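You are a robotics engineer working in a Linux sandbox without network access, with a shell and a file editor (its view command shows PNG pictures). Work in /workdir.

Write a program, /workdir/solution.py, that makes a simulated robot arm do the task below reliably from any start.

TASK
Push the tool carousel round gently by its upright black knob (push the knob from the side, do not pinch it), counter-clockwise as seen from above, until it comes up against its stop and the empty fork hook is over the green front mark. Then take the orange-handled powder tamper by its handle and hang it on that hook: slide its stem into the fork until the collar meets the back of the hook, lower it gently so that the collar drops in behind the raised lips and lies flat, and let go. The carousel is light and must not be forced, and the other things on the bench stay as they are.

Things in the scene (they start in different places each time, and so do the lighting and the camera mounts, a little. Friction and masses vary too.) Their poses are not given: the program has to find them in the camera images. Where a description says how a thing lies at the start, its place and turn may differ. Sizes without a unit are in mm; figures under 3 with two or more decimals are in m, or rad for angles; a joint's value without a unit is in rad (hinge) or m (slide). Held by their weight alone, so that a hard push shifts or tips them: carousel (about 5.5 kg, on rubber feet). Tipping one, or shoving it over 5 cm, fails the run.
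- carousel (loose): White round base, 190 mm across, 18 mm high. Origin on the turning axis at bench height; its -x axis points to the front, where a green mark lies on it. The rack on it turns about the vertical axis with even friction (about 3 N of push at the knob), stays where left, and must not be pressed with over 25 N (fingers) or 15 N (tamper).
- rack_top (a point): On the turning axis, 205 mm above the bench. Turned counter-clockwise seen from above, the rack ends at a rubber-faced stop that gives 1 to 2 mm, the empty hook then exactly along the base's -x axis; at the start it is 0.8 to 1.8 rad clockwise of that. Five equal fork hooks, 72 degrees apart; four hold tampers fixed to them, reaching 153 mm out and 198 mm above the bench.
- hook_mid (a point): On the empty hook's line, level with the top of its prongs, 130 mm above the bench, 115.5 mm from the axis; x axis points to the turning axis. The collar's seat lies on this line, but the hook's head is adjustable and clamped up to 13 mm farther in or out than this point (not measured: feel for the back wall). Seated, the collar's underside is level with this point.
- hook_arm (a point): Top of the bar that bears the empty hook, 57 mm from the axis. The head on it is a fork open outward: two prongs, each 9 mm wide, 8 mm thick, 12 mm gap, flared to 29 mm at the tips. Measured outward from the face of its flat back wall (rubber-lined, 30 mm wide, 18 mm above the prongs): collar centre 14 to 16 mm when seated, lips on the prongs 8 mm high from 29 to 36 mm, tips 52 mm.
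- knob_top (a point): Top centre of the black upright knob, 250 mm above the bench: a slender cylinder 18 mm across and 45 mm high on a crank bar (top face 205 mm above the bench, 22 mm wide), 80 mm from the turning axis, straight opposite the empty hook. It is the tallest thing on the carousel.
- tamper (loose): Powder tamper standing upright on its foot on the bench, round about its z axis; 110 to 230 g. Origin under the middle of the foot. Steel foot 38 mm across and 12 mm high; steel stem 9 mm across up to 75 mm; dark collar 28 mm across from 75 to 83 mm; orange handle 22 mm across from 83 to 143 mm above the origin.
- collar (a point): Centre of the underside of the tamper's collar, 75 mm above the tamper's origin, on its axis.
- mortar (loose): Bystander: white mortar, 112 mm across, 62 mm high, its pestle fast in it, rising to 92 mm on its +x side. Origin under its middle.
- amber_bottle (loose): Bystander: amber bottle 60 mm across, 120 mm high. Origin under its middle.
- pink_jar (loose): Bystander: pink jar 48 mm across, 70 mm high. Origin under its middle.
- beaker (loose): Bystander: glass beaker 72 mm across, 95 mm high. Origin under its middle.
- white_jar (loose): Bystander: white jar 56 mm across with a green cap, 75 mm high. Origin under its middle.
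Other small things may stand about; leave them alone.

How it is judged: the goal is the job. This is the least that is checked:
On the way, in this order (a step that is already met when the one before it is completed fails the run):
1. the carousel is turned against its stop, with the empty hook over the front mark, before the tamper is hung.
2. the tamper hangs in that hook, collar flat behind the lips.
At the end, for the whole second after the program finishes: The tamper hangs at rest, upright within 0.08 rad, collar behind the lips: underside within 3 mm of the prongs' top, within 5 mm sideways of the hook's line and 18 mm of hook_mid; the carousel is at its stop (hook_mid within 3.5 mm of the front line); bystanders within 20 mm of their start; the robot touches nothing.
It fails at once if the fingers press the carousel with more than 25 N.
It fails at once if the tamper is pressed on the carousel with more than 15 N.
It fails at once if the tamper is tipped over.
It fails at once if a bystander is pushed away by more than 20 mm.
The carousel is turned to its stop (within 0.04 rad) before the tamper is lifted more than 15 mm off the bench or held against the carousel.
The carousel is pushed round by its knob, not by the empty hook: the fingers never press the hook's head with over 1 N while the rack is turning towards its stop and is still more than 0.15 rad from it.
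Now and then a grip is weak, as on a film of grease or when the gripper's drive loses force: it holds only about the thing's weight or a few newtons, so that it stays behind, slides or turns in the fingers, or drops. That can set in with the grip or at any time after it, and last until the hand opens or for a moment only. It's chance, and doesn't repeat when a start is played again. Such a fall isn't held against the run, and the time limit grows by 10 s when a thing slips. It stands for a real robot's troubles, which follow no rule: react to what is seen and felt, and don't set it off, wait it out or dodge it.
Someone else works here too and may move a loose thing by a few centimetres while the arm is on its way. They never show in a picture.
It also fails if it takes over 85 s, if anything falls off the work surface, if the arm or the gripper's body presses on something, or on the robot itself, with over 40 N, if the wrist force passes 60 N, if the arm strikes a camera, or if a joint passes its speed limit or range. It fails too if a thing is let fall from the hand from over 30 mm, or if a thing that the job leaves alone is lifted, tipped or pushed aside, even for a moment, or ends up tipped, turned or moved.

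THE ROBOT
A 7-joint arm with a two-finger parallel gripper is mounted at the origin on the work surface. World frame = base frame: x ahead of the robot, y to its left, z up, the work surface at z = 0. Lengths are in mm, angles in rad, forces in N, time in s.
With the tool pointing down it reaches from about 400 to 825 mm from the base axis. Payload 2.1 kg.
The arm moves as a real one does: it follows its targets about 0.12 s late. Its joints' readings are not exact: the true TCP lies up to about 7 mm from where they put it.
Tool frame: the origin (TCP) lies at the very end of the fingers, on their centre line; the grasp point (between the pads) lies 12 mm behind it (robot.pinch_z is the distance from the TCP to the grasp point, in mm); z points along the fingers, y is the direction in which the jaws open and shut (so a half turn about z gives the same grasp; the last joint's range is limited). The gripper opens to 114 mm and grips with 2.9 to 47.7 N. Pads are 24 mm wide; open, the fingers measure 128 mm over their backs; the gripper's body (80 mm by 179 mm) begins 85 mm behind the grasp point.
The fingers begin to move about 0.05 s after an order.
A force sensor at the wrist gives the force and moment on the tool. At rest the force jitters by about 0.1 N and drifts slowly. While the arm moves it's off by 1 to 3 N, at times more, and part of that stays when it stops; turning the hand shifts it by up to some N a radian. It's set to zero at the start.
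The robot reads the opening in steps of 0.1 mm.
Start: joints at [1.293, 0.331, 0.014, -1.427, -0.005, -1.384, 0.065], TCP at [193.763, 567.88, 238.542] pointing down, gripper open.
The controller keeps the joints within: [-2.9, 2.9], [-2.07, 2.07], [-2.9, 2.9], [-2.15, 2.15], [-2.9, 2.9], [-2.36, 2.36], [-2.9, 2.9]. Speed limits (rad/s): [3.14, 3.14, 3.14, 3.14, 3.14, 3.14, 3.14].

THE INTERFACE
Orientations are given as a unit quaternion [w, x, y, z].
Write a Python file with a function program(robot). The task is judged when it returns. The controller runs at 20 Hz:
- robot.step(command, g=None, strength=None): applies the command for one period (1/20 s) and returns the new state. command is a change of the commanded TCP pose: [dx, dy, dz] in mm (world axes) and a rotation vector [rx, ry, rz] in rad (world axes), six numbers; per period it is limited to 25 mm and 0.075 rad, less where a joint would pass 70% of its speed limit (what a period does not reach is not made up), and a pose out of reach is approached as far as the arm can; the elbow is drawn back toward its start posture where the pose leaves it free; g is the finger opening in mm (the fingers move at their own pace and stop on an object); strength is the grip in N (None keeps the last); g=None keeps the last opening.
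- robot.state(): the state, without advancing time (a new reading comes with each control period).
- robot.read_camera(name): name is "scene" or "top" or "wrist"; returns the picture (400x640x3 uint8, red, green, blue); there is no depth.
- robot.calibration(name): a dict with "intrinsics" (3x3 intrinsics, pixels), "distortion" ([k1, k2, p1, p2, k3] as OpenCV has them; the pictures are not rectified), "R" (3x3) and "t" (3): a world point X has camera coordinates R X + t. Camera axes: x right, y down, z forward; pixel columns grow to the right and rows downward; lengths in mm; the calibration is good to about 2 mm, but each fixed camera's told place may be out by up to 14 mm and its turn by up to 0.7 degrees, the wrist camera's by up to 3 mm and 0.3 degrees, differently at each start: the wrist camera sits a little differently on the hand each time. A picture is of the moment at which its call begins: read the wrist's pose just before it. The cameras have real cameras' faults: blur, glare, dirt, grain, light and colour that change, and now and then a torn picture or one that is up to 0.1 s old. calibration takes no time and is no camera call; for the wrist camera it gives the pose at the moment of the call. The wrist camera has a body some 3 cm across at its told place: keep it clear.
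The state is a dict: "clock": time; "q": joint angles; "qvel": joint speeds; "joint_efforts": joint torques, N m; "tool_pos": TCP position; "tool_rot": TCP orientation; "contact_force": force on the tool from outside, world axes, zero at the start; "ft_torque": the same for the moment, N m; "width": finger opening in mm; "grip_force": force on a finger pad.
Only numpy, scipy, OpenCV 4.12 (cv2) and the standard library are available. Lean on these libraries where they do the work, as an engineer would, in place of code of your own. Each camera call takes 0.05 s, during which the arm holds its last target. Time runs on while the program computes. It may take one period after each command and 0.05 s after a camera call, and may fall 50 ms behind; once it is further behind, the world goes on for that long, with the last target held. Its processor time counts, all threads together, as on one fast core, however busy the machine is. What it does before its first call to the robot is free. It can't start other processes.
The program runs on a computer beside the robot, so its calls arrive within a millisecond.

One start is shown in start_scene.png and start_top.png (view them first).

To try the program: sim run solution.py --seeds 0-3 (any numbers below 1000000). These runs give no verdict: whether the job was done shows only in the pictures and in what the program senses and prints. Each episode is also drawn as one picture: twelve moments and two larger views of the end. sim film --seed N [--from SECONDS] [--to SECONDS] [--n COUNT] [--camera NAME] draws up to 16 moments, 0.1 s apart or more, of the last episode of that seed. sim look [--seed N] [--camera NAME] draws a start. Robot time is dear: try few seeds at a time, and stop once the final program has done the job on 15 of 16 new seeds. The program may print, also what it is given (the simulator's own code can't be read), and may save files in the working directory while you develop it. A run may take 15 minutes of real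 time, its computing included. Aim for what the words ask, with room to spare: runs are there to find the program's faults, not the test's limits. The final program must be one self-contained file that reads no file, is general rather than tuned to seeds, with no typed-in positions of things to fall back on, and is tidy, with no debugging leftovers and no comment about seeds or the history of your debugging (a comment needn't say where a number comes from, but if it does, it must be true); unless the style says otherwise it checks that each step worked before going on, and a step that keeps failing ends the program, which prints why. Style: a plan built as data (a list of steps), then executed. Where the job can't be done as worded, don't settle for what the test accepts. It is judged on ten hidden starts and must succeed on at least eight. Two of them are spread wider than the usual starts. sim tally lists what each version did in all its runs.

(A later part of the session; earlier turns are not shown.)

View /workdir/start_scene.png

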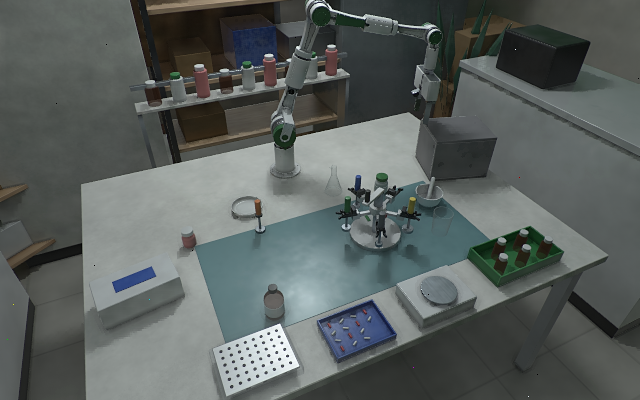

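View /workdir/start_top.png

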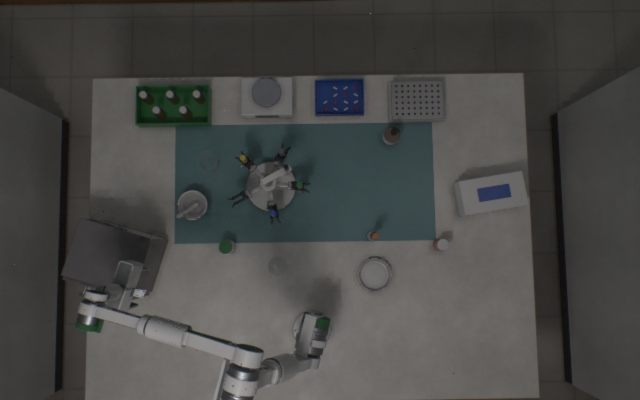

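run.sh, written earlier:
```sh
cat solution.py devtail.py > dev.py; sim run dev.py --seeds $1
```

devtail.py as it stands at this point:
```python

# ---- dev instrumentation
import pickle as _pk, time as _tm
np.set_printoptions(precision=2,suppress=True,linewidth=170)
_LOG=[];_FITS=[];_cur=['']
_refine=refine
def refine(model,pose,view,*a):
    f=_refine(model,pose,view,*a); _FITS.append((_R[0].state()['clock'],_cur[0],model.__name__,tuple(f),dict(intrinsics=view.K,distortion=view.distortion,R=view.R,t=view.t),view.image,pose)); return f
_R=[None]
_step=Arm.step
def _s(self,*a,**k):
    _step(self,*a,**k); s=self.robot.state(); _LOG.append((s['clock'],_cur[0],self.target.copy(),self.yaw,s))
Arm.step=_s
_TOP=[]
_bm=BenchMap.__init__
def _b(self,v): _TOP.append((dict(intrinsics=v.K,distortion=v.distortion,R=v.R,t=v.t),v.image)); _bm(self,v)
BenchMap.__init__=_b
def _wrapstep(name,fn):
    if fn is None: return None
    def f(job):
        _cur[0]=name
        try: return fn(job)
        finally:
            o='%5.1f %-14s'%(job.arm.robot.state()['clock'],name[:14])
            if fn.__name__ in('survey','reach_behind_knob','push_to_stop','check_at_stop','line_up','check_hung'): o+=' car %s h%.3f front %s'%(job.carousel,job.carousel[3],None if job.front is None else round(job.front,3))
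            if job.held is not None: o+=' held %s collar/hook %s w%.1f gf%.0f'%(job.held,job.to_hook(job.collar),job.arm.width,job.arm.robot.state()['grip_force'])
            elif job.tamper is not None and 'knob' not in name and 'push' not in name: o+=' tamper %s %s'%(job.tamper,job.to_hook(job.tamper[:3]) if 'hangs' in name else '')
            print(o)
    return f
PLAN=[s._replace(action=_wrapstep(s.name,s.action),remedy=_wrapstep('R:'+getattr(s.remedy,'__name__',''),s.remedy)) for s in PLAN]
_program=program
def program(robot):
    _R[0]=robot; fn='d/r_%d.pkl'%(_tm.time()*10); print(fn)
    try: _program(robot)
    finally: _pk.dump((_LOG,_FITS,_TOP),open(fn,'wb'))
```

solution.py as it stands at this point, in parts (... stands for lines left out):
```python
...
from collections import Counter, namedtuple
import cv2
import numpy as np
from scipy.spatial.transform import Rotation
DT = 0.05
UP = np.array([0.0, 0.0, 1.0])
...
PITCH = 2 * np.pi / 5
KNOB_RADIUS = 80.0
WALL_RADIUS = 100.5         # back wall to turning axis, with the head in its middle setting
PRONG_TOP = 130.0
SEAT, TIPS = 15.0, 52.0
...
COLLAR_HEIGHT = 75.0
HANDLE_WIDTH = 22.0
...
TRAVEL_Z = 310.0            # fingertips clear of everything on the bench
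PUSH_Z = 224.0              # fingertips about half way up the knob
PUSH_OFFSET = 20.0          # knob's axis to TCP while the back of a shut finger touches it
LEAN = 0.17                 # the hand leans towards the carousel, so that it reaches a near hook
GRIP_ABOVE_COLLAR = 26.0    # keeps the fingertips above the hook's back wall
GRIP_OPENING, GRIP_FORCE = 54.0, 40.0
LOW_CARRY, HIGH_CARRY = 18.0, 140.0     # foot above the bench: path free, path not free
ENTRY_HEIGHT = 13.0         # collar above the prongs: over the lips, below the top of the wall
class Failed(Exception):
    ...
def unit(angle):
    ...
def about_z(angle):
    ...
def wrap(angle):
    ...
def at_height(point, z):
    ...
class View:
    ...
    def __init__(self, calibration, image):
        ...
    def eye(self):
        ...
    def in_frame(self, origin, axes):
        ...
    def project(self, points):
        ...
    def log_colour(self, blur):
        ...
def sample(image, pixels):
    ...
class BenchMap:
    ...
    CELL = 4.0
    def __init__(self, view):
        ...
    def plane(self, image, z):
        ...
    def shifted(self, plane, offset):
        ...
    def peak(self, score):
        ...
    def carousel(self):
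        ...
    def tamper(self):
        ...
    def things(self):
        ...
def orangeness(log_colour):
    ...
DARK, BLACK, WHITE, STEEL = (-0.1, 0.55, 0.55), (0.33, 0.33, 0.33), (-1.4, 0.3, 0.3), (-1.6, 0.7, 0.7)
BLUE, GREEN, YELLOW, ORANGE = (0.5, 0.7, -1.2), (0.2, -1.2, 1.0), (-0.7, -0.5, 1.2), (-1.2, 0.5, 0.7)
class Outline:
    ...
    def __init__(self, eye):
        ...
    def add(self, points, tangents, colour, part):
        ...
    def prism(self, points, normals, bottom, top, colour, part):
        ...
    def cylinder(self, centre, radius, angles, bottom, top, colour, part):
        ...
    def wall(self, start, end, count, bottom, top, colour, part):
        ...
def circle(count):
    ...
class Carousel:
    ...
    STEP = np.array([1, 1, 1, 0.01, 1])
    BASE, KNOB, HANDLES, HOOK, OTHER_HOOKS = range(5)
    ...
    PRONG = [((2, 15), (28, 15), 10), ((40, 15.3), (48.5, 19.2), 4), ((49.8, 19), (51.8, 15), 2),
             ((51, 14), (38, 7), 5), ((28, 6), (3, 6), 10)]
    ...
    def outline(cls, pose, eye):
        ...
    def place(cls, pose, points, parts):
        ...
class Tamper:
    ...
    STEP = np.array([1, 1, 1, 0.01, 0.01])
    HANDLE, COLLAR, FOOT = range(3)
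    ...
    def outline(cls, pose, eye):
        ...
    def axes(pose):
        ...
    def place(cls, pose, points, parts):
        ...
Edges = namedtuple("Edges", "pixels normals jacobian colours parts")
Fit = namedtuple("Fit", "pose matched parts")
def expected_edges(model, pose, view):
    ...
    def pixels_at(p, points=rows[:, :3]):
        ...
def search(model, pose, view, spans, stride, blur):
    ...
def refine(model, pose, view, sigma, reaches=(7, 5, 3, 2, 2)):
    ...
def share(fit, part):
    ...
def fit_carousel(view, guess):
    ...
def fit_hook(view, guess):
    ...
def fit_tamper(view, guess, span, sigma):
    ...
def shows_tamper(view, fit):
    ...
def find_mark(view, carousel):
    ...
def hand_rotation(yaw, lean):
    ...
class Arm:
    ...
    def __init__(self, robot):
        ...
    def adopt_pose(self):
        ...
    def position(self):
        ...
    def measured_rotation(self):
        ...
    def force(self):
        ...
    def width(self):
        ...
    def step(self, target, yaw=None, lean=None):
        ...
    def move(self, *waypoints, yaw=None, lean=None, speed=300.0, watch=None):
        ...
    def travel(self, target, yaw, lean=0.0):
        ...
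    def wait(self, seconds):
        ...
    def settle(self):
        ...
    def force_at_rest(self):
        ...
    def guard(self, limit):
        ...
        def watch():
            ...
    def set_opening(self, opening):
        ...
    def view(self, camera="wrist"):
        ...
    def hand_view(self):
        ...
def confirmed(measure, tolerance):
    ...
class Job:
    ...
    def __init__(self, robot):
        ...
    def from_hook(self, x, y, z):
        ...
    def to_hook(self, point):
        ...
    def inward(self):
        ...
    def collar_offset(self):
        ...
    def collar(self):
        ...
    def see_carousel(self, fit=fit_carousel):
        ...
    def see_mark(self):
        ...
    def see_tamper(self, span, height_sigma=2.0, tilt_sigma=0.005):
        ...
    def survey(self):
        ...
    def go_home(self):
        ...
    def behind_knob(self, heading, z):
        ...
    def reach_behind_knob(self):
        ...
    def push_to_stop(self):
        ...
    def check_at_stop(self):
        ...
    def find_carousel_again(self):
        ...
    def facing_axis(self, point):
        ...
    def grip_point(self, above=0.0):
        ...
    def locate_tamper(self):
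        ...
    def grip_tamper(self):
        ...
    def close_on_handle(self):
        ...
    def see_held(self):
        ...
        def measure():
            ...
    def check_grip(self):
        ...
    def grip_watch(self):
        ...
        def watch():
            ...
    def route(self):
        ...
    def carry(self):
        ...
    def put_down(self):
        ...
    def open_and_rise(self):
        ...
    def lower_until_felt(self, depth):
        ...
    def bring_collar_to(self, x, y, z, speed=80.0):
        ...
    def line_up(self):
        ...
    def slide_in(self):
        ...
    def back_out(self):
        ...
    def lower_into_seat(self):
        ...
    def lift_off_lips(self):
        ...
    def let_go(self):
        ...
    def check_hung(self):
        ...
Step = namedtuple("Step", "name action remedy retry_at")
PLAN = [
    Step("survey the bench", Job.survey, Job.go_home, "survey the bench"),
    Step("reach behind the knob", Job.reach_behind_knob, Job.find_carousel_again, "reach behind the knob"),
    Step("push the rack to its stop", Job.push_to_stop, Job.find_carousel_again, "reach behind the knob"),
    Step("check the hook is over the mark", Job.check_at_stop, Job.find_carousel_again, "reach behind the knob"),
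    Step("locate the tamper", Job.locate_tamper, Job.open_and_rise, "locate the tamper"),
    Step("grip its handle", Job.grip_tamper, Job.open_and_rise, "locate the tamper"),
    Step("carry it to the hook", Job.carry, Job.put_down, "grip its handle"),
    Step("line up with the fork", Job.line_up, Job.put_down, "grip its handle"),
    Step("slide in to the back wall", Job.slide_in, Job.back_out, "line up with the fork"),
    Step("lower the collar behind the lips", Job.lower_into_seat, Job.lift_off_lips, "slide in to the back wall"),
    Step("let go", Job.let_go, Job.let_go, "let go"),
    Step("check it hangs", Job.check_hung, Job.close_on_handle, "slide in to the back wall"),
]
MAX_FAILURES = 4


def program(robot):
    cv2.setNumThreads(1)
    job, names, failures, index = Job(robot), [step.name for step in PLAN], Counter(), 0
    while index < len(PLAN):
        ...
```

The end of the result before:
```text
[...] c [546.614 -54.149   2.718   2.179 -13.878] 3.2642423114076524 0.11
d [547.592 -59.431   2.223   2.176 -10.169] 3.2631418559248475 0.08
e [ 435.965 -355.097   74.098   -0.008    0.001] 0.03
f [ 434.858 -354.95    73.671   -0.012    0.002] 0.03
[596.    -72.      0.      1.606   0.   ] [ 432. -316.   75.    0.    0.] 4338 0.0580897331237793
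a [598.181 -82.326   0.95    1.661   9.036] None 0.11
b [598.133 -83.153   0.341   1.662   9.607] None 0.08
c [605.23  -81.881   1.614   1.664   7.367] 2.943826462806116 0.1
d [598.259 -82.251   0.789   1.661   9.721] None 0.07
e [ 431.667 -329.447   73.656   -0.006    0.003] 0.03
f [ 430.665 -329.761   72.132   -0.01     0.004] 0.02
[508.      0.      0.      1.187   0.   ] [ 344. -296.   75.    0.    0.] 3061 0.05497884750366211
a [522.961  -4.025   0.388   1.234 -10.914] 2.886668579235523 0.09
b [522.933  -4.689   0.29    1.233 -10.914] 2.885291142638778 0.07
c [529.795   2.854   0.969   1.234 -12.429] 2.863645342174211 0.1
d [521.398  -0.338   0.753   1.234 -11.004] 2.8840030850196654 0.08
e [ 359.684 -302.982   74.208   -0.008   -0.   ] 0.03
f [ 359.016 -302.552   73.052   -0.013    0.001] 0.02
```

```bash
cd /workdir; bash run.sh 8-9
```

```text
seed 8: stopped at 75.72 s: the force at the wrist passed 60 N (75.72 s, 1.65 s of it while the program computed)
  peaks (forces smoothed over 0.04 s; joint_speed as a share of its limit): {'wrist_N': 60.81, 'joint_speed': 0.46}
  printed:
    Traceback (most recent call last):
      File "/workdir/dev.py", line 852, in program
        step.action(job)
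        ~~~~~~~~~~~^^^^^
      File "/workdir/dev.py", line 887, in f
        try: return fn(job)
                    ~~^^^^^
      File "/workdir/dev.py", line 772, in line_up
        self.see_carousel(fit_hook)
        ~~~~~~~~~~~~~~~~~^^^^^^^^^^
      File "/workdir/dev.py", line 523, in see_carousel
        self.carousel = confirmed(lambda: fit(self.arm.view(), self.carousel), 1.5)
                        ~~~~~~~~~^^^^^^^^^^^^^^^^^^^^^^^^^^^^^^^^^^^^^^^^^^^^^^^^^^
      File "/workdir/dev.py", line 482, in confirmed
        raise failure
      File "/workdir/dev.py", line 474, in confirmed
        pose = measure()
      File "/workdir/dev.py", line 523, in <lambda>
        self.carousel = confirmed(lambda: fit(self.arm.view(), self.carousel), 1.5)
                                          ~~~^^^^^^^^^^^^^^^^^^^^^^^^^^^^^^^^
      File "/workdir/dev.py", line 326, in fit_hook
        raise Failed("the wrist picture does not match the empty hook")
    program.Failed: the wrist picture does not match the empty hook
    
    During handling of the above exception, another exception occurred:
    
    Traceback (most recent call last):
      File "/workdir/dev.py", line 887, in f
        try: return fn(job)
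                    ~~^^^^^
      File "/workdir/dev.py", line 737, in put_down
        arm.move(arm.target - (drop - 10) * UP, speed=120)
        ~~~~~~~~^^^^^^^^^^^^^^^^^^^^^^^^^^^^^^^^^^^^^^^^^^
      File "/workdir/dev.py", line 411, in move
        self.step(np.array([np.interp(done * distance[-1], distance, p) for p in points.T]), *(start + done * turn))
        ~~~~~~~~~^^^^^^^^^^^^^^^^^^^^^^^^^^^^^^^^^^^^^^^^^^^^^^^^^^^^^^^^^^^^^^^^^^^^^^^^^^^^^^^^^^^^^^^^^^^^^^^^^^^
      File "/workdir/dev.py", line 877, in _s
        _step(self,*a,**k); s=self.robot.state(); _LOG.append((s['clock'],_cur[0],self.target.copy(),self.yaw,s))
        ~~~~~^^^^^^^^^^^^^
      File "/workdir/dev.py", line 398, in step
        self.robot.step(np.r_[target - self.target, (rotation * self.rotation.inv()).as_rotvec()],
        ~~~~~~~~~~~~~~~^^^^^^^^^^^^^^^^^^^^^^^^^^^^^^^^^^^^^^^^^^^^^^^^^^^^^^^^^^^^^^^^^^^^^^^^^^^
    Over: ended
    
    During handling of the above exception, another exception occurred:
    
    Traceback (most recent call last):
      File "/workdir/dev.py", line 899, in program
        try: _program(robot)
             ~~~~~~~~^^^^^^^
      File "/workdir/dev.py", line 861, in program
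        step.remedy(job)
        ~~~~~~~~~~~^^^^^
      File "/workdir/dev.py", line 889, in f
        o='%5.1f %-14s'%(job.arm.robot.state()['clock'],name[:14])
                         ~~~~~~~~~~~~~~~~~~~^^
    Over: closed
    
    During handling of the above exception, another exception occurred:
    
    Traceback (most recent call last):
      File "/workdir/dev.py", line 900, in program
        finally: _pk.dump((_LOG,_FITS,_TOP),open(fn,'wb'))
                 ~~~~~~~~^^^^^^^^^^^^^^^^^^^^^^^^^^^^^^^^^
    OSError: [Errno 27] File too large
    d/r_17992177287.pkl
      5.4 survey the ben car [607.82 153.58   2.2    2.33   2.77] h2.334 front 3.269 tamper [ 491.82 -266.42   75.      0.      0.  ] 
      9.7 reach behind t car [610.42 156.83   3.21   2.34   8.7 ] h2.336 front 3.269
     19.0 push the rack  car [610.42 156.83   3.21   2.34   8.7 ] h2.336 front 3.269
    19.0 s, push the rack to its stop: no stop was felt
     21.3 R:find_carouse tamper [ 491.82 -266.42   75.      0.      0.  ] 
      and while recovering: the wrist picture does not match the carousel
     24.5 reach behind t car [610.42 156.83   3.21   2.34   8.7 ] h2.336 front 3.269
    24.5 s, reach behind the knob: the wrist picture does not match the carousel
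     26.9 R:find_carouse tamper [ 491.82 -266.42   75.      0.      0.  ] 
     31.5 reach behind t car [610.79 156.63   3.43   2.01   0.62] h2.012 front 3.269
     40.1 push the rack  car [610.79 156.63   3.43   3.38   0.62] h3.383 front 3.269
     42.5 check the hook car [611.09 151.69   0.58   3.26   3.64] h3.256 front 3.253 tamper [ 491.82 -266.42   75.      0.      0.  ] 
     44.4 locate the tam tamper [ 483.99 -269.51   73.13   -0.01   -0.01] 
     48.6 grip its handl held [  2.59  -0.52 -26.14  -0.01   0.01] collar/hook [ 71.26 405.03 -56.49] w21.2 gf40
     54.9 carry it to th held [  4.06  -0.76 -23.98  -0.01   0.03] collar/hook [ 77.28   0.44 -36.25] w21.2 gf40
     56.2 line up with t car [608.84 151.11   0.7    3.26   3.92] h3.259 front 3.253 held [  6.28   0.03 -20.79  -0.01   0.04] collar/hook [75.95 -0.86 16.14] w21.2 gf40
    56.2 s, line up with the fork: the tamper has slipped in the fingers
     60.7 R:put_down     tamper [429.77 130.62  74.47   0.     0.  ] 
     64.3 grip its handl held [  3.1   -1.03 -25.92  -0.    -0.  ] collar/hook [ 80.52   1.08 -58.04] w21.5 gf24
     66.2 carry it to th held [  2.95  -0.92 -26.18  -0.     0.02] collar/hook [ 78.76   0.76 -40.18] w21.5 gf24
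     67.8 line up with t car [608.97 151.07   0.8    3.26   4.13] h3.259 front 3.253 held [  4.02  -0.69 -24.53  -0.01   0.03] collar/hook [77.05 -0.27 14.49] w21.5 gf24
     74.2 slide in to th held [  4.02  -0.69 -24.53  -0.01   0.03] collar/hook [ 7.59  0.17 12.98] w21.5 gf24
    74.2 s, slide in to the back wall: no back wall was felt
     74.5 R:back_out     held [ -5.79  -0.7  -27.53  -0.01   0.21] collar/hook [17.76  0.11  9.72] w21.5 gf24
      and while recovering: the tamper has slipped in the fingers
     74.8 line up with t car [608.97 151.07   0.8    3.26   4.13] h3.259 front 3.253 held [ -5.79  -0.7  -27.53  -0.01   0.21] collar/hook [18.63  0.28  9.9 ] w21.5 gf24
    74.8 s, line up with the fork: the wrist picture does not match the empty hook
seed 9: stopped at 90.82 s: the program stopped with an error, or used up its computing time (90.82 s, 0.77 s of it while the program computed)
  peaks (forces smoothed over 0.04 s; joint_speed as a share of its limit): {'wrist_N': 13.63, 'joint_speed': 0.42}; upsets: ['carousel was moved 22 mm at 52.0 s']
  printed:
    Traceback (most recent call last):
      File "/workdir/dev.py", line 900, in program
        finally: _pk.dump((_LOG,_FITS,_TOP),open(fn,'wb'))
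                 ~~~~~~~~^^^^^^^^^^^^^^^^^^^^^^^^^^^^^^^^^
    OSError: [Errno 27] File too large
    d/r_17992177287.pkl
      5.9 survey the ben car [546.79 -57.45   2.35   2.18 -10.97] h2.177 front 3.267 tamper [ 438.79 -353.45   75.      0.      0.  ] 
     10.6 reach behind t car [546.45 -54.81   2.62   2.18 -11.13] h2.179 front 3.267
     20.4 push the rack  car [546.45 -54.81   2.62   2.18 -11.13] h2.179 front 3.267
    20.4 s, push the rack to its stop: no stop was felt
     22.5 R:find_carouse tamper [ 438.79 -353.45   75.      0.      0.  ] 
     27.5 reach behind t car [546.88 -51.91   1.1    2.04 -12.08] h2.037 front 3.267
     36.5 push the rack  car [546.88 -51.91   1.1    3.42 -12.08] h3.421 front 3.267
     38.7 check the hook car [549.76 -56.62  -0.36   3.28  -8.97] h3.282 front 3.279 tamper [ 438.79 -353.45   75.      0.      0.  ] 
     40.6 locate the tam tamper [ 440.42 -356.46   72.99   -0.01   -0.01] 
     44.6 grip its handl held [  1.93  -2.63 -25.5    0.     0.01] collar/hook [ 58.65 284.76 -56.95] w21.2 gf40
     49.5 carry it to th held [  2.7   -2.76 -24.     0.     0.01] collar/hook [ 77.34   0.1  -37.18] w21.2 gf40
     50.9 line up with t car [547.51 -56.98  -0.26   3.29  -8.73] h3.291 front 3.279 held [  5.6   -1.72 -20.56   0.     0.02] collar/hook [76.11 -0.88 16.4 ] w21.2 gf40
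    50.9 s, line up with the fork: the tamper has slipped in the fingers
     55.5 R:put_down     tamper [381.38 -81.12  73.14   0.     0.  ] 
     59.3 grip its handl held [  3.16  -2.6  -25.78   0.     0.  ] collar/hook [ 79.58   1.14 -57.01] w21.2 gf40
     60.0 carry it to th held [  6.63  -1.66 -20.9   -0.     0.03] collar/hook [ 76.43   0.54 -34.32] w21.2 gf40
    60.0 s, carry it to the hook: the tamper has slipped in the fingers
     64.8 R:put_down     tamper [381.68 -82.26  72.65   0.     0.  ] 
     68.4 grip its handl held [  3.27  -2.55 -25.81   0.     0.  ] collar/hook [ 79.7    2.84 -57.16] w21.2 gf40
     69.3 carry it to th held [  3.27  -2.55 -25.81   0.     0.  ] collar/hook [ 79.67   2.74 -39.04] w21.7 gf11
    69.3 s, carry it to the hook: the pictures disagree with each other
     74.3 R:put_down     tamper [378.57 -85.19  72.57   0.     0.  ] 
     78.1 grip its handl held [  3.08  -2.56 -25.78   0.     0.  ] collar/hook [ 79.25   4.58 -57.11] w21.2 gf40
     80.2 carry it to th held [  6.8   -1.62 -20.51  -0.     0.03] collar/hook [ 77.57  -0.42 -33.82] w21.2 gf40
    80.2 s, carry it to the hook: the tamper has slipped in the fingers
     85.1 R:put_down     tamper [380.   -82.27  72.55   0.     0.  ] 
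     88.7 grip its handl held [  3.2   -2.52 -25.84   0.     0.  ] collar/hook [ 81.39   2.57 -57.17] w21.2 gf40
     90.8 carry it to th held [  6.83  -1.63 -20.73  -0.     0.03] collar/hook [ 77.87  -0.41 -34.  ] w21.2 gf40
    90.8 s, carry it to the hook: the tamper has slipped in the fingers
    Giving up: 'carry it to the hook' keeps failing.
seed 8 drawn, picture: /workdir/pics/film_7_8.png
seed 9 drawn, picture: /workdir/pics/film_7_9.png
2 run
```

```bash
cd /workdir; rm d/r_*; python3 - <<'E'
s=open('devtail.py').read()
s=s.replace("view.image,pose)); return f","view.image,pose)); return f")
s=s.replace("fn='d/r_%d.pkl'%(_tm.time()*10)","fn='d/r_%d.pkl'%(_tm.time()*1e6%1e11)")
s=s.replace("finally: _pk.dump((_LOG,_FITS,_TOP),open(fn,'wb'))","""except Exception as e:
        if type(e).__name__!='Over': raise
    finally:
        F=[f[:5]+(cv2.imencode('.jpg',f[5][...,::-1],[cv2.IMWRITE_JPEG_QUALITY,93,cv2.IMWRITE_JPEG_SAMPLING_FACTOR,cv2.IMWRITE_JPEG_SAMPLING_FACTOR_444])[1],f[6]) for f in _FITS[:130]]
        _pk.dump((_LOG,F,_TOP),open(fn,'wb'))""")
open('devtail.py','w').write(s)
E
sed 's/^MAX_FAILURES = 4/MAX_FAILURES = 2/' solution.py | cat - devtail.py > dev.py; sim run dev.py --seeds 10; ls -la d
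```

View /workdir/pics/film_7_8.png

```text
seed 10: ran (77.48 s, 1.18 s of it while the program computed)
  peaks (forces smoothed over 0.04 s; joint_speed as a share of its limit): {'wrist_N': 12.98, 'joint_speed': 0.39}
  printed:
    d/r_17894886661.pkl
      6.0 survey the ben car [598.29 -82.15   0.93   1.66   9.26] h1.662 front None tamper [ 434.29 -326.15   75.      0.      0.  ] 
     11.5 reach behind t car [604.43 -81.21   1.34   1.66   5.69] h1.664 front 2.942
     21.8 push the rack  car [604.43 -81.21   1.34   1.66   5.69] h1.664 front 2.942
    21.8 s, push the rack to its stop: no stop was felt
     23.8 R:find_carouse tamper [ 434.29 -326.15   75.      0.      0.  ] 
     29.0 reach behind t car [605.74 -80.94   0.92   1.69  -1.61] h1.686 front 2.942
     37.5 push the rack  car [605.74 -80.94   0.92   3.05  -1.61] h3.048 front 2.942
     40.0 check the hook car [599.95 -83.75   0.11   2.94  11.07] h2.944 front 2.941 tamper [ 434.29 -326.15   75.      0.      0.  ] 
     41.9 locate the tam tamper [ 432.21 -334.76   72.61   -0.01   -0.  ] 
     46.0 grip its handl held [  2.45   0.59 -25.2   -0.01   0.01] collar/hook [  5.69 280.38 -58.34] w21.2 gf40
     51.0 carry it to th held [  3.42   0.76 -23.38  -0.01   0.02] collar/hook [ 80.73   0.27 -38.14] w21.2 gf40
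     52.4 line up with t car [598.71 -83.55   0.14   2.95  11.04] h2.951 front 2.941 held [  2.24   0.68 -25.96  -0.01  -0.01] collar/hook [79.84  0.37 10.37] w21.2 gf40
     57.6 slide in to th held [  2.24   0.68 -25.96  -0.01  -0.01] collar/hook [16.7   0.4  12.76] w21.2 gf40
     60.2 lower the coll held [  2.24   0.68 -25.96  -0.01  -0.01] collar/hook [17.23  0.25 -4.25] w21.2 gf40
     62.4 let go         tamper [472.22 -59.4  125.89   0.     0.  ] 
     62.7 check it hangs car [598.71 -83.55   0.14   2.95  11.04] h2.951 front 2.941 tamper [472.22 -59.4  125.89   0.     0.  ] [17.23  0.25 -4.25]
    62.7 s, check it hangs: the wrist picture does not match the empty hook
     65.4 R:close_on_han held [  3.12   0.62 -25.61  -0.    -0.  ] collar/hook [17.35  0.16 -3.93] w21.2 gf40
     70.9 slide in to th held [  3.12   0.62 -25.61  -0.    -0.  ] collar/hook [16.73  0.35 12.78] w21.2 gf40
     73.5 lower the coll held [  3.12   0.62 -25.61  -0.    -0.  ] collar/hook [17.29  0.15 -3.99] w21.2 gf40
     75.7 let go         tamper [472.18 -59.29 126.15   0.     0.  ] 
     76.0 check it hangs car [598.71 -83.55   0.14   2.95  11.04] h2.951 front 2.941 tamper [472.18 -59.29 126.15   0.     0.  ] [17.29  0.15 -3.99]
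    76.0 s, check it hangs: the wrist picture does not match the empty hook
    Giving up: 'check it hangs' keeps failing.
seed 10 drawn, picture: /workdir/pics/film_8_10.png
1 run
total 43576
drwxr-xr-x 2 agent agent    4096 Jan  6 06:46 .
drwxr-xr-x 4 agent agent    4096 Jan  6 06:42 ..
-rw-r--r-- 1 agent agent 2736187 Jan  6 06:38 m.png
-rw-r--r-- 1 agent agent 2306009 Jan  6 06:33 p_17992172118.pkl
-rw-r--r-- 1 agent agent 6444611 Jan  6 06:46 r_17894886661.pkl
-rw-r--r-- 1 agent agent 7102137 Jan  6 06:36 w_17992173685.pkl
-rw-r--r-- 1 agent agent 7113784 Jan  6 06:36 w_17992173692.pkl
-rw-r--r-- 1 agent agent 7128505 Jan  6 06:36 w_17992173699.pkl
-rw-r--r-- 1 agent agent 7137087 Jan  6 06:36 w_17992173708.pkl
-rw-r--r-- 1 agent agent 4628582 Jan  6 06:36 z.png
```

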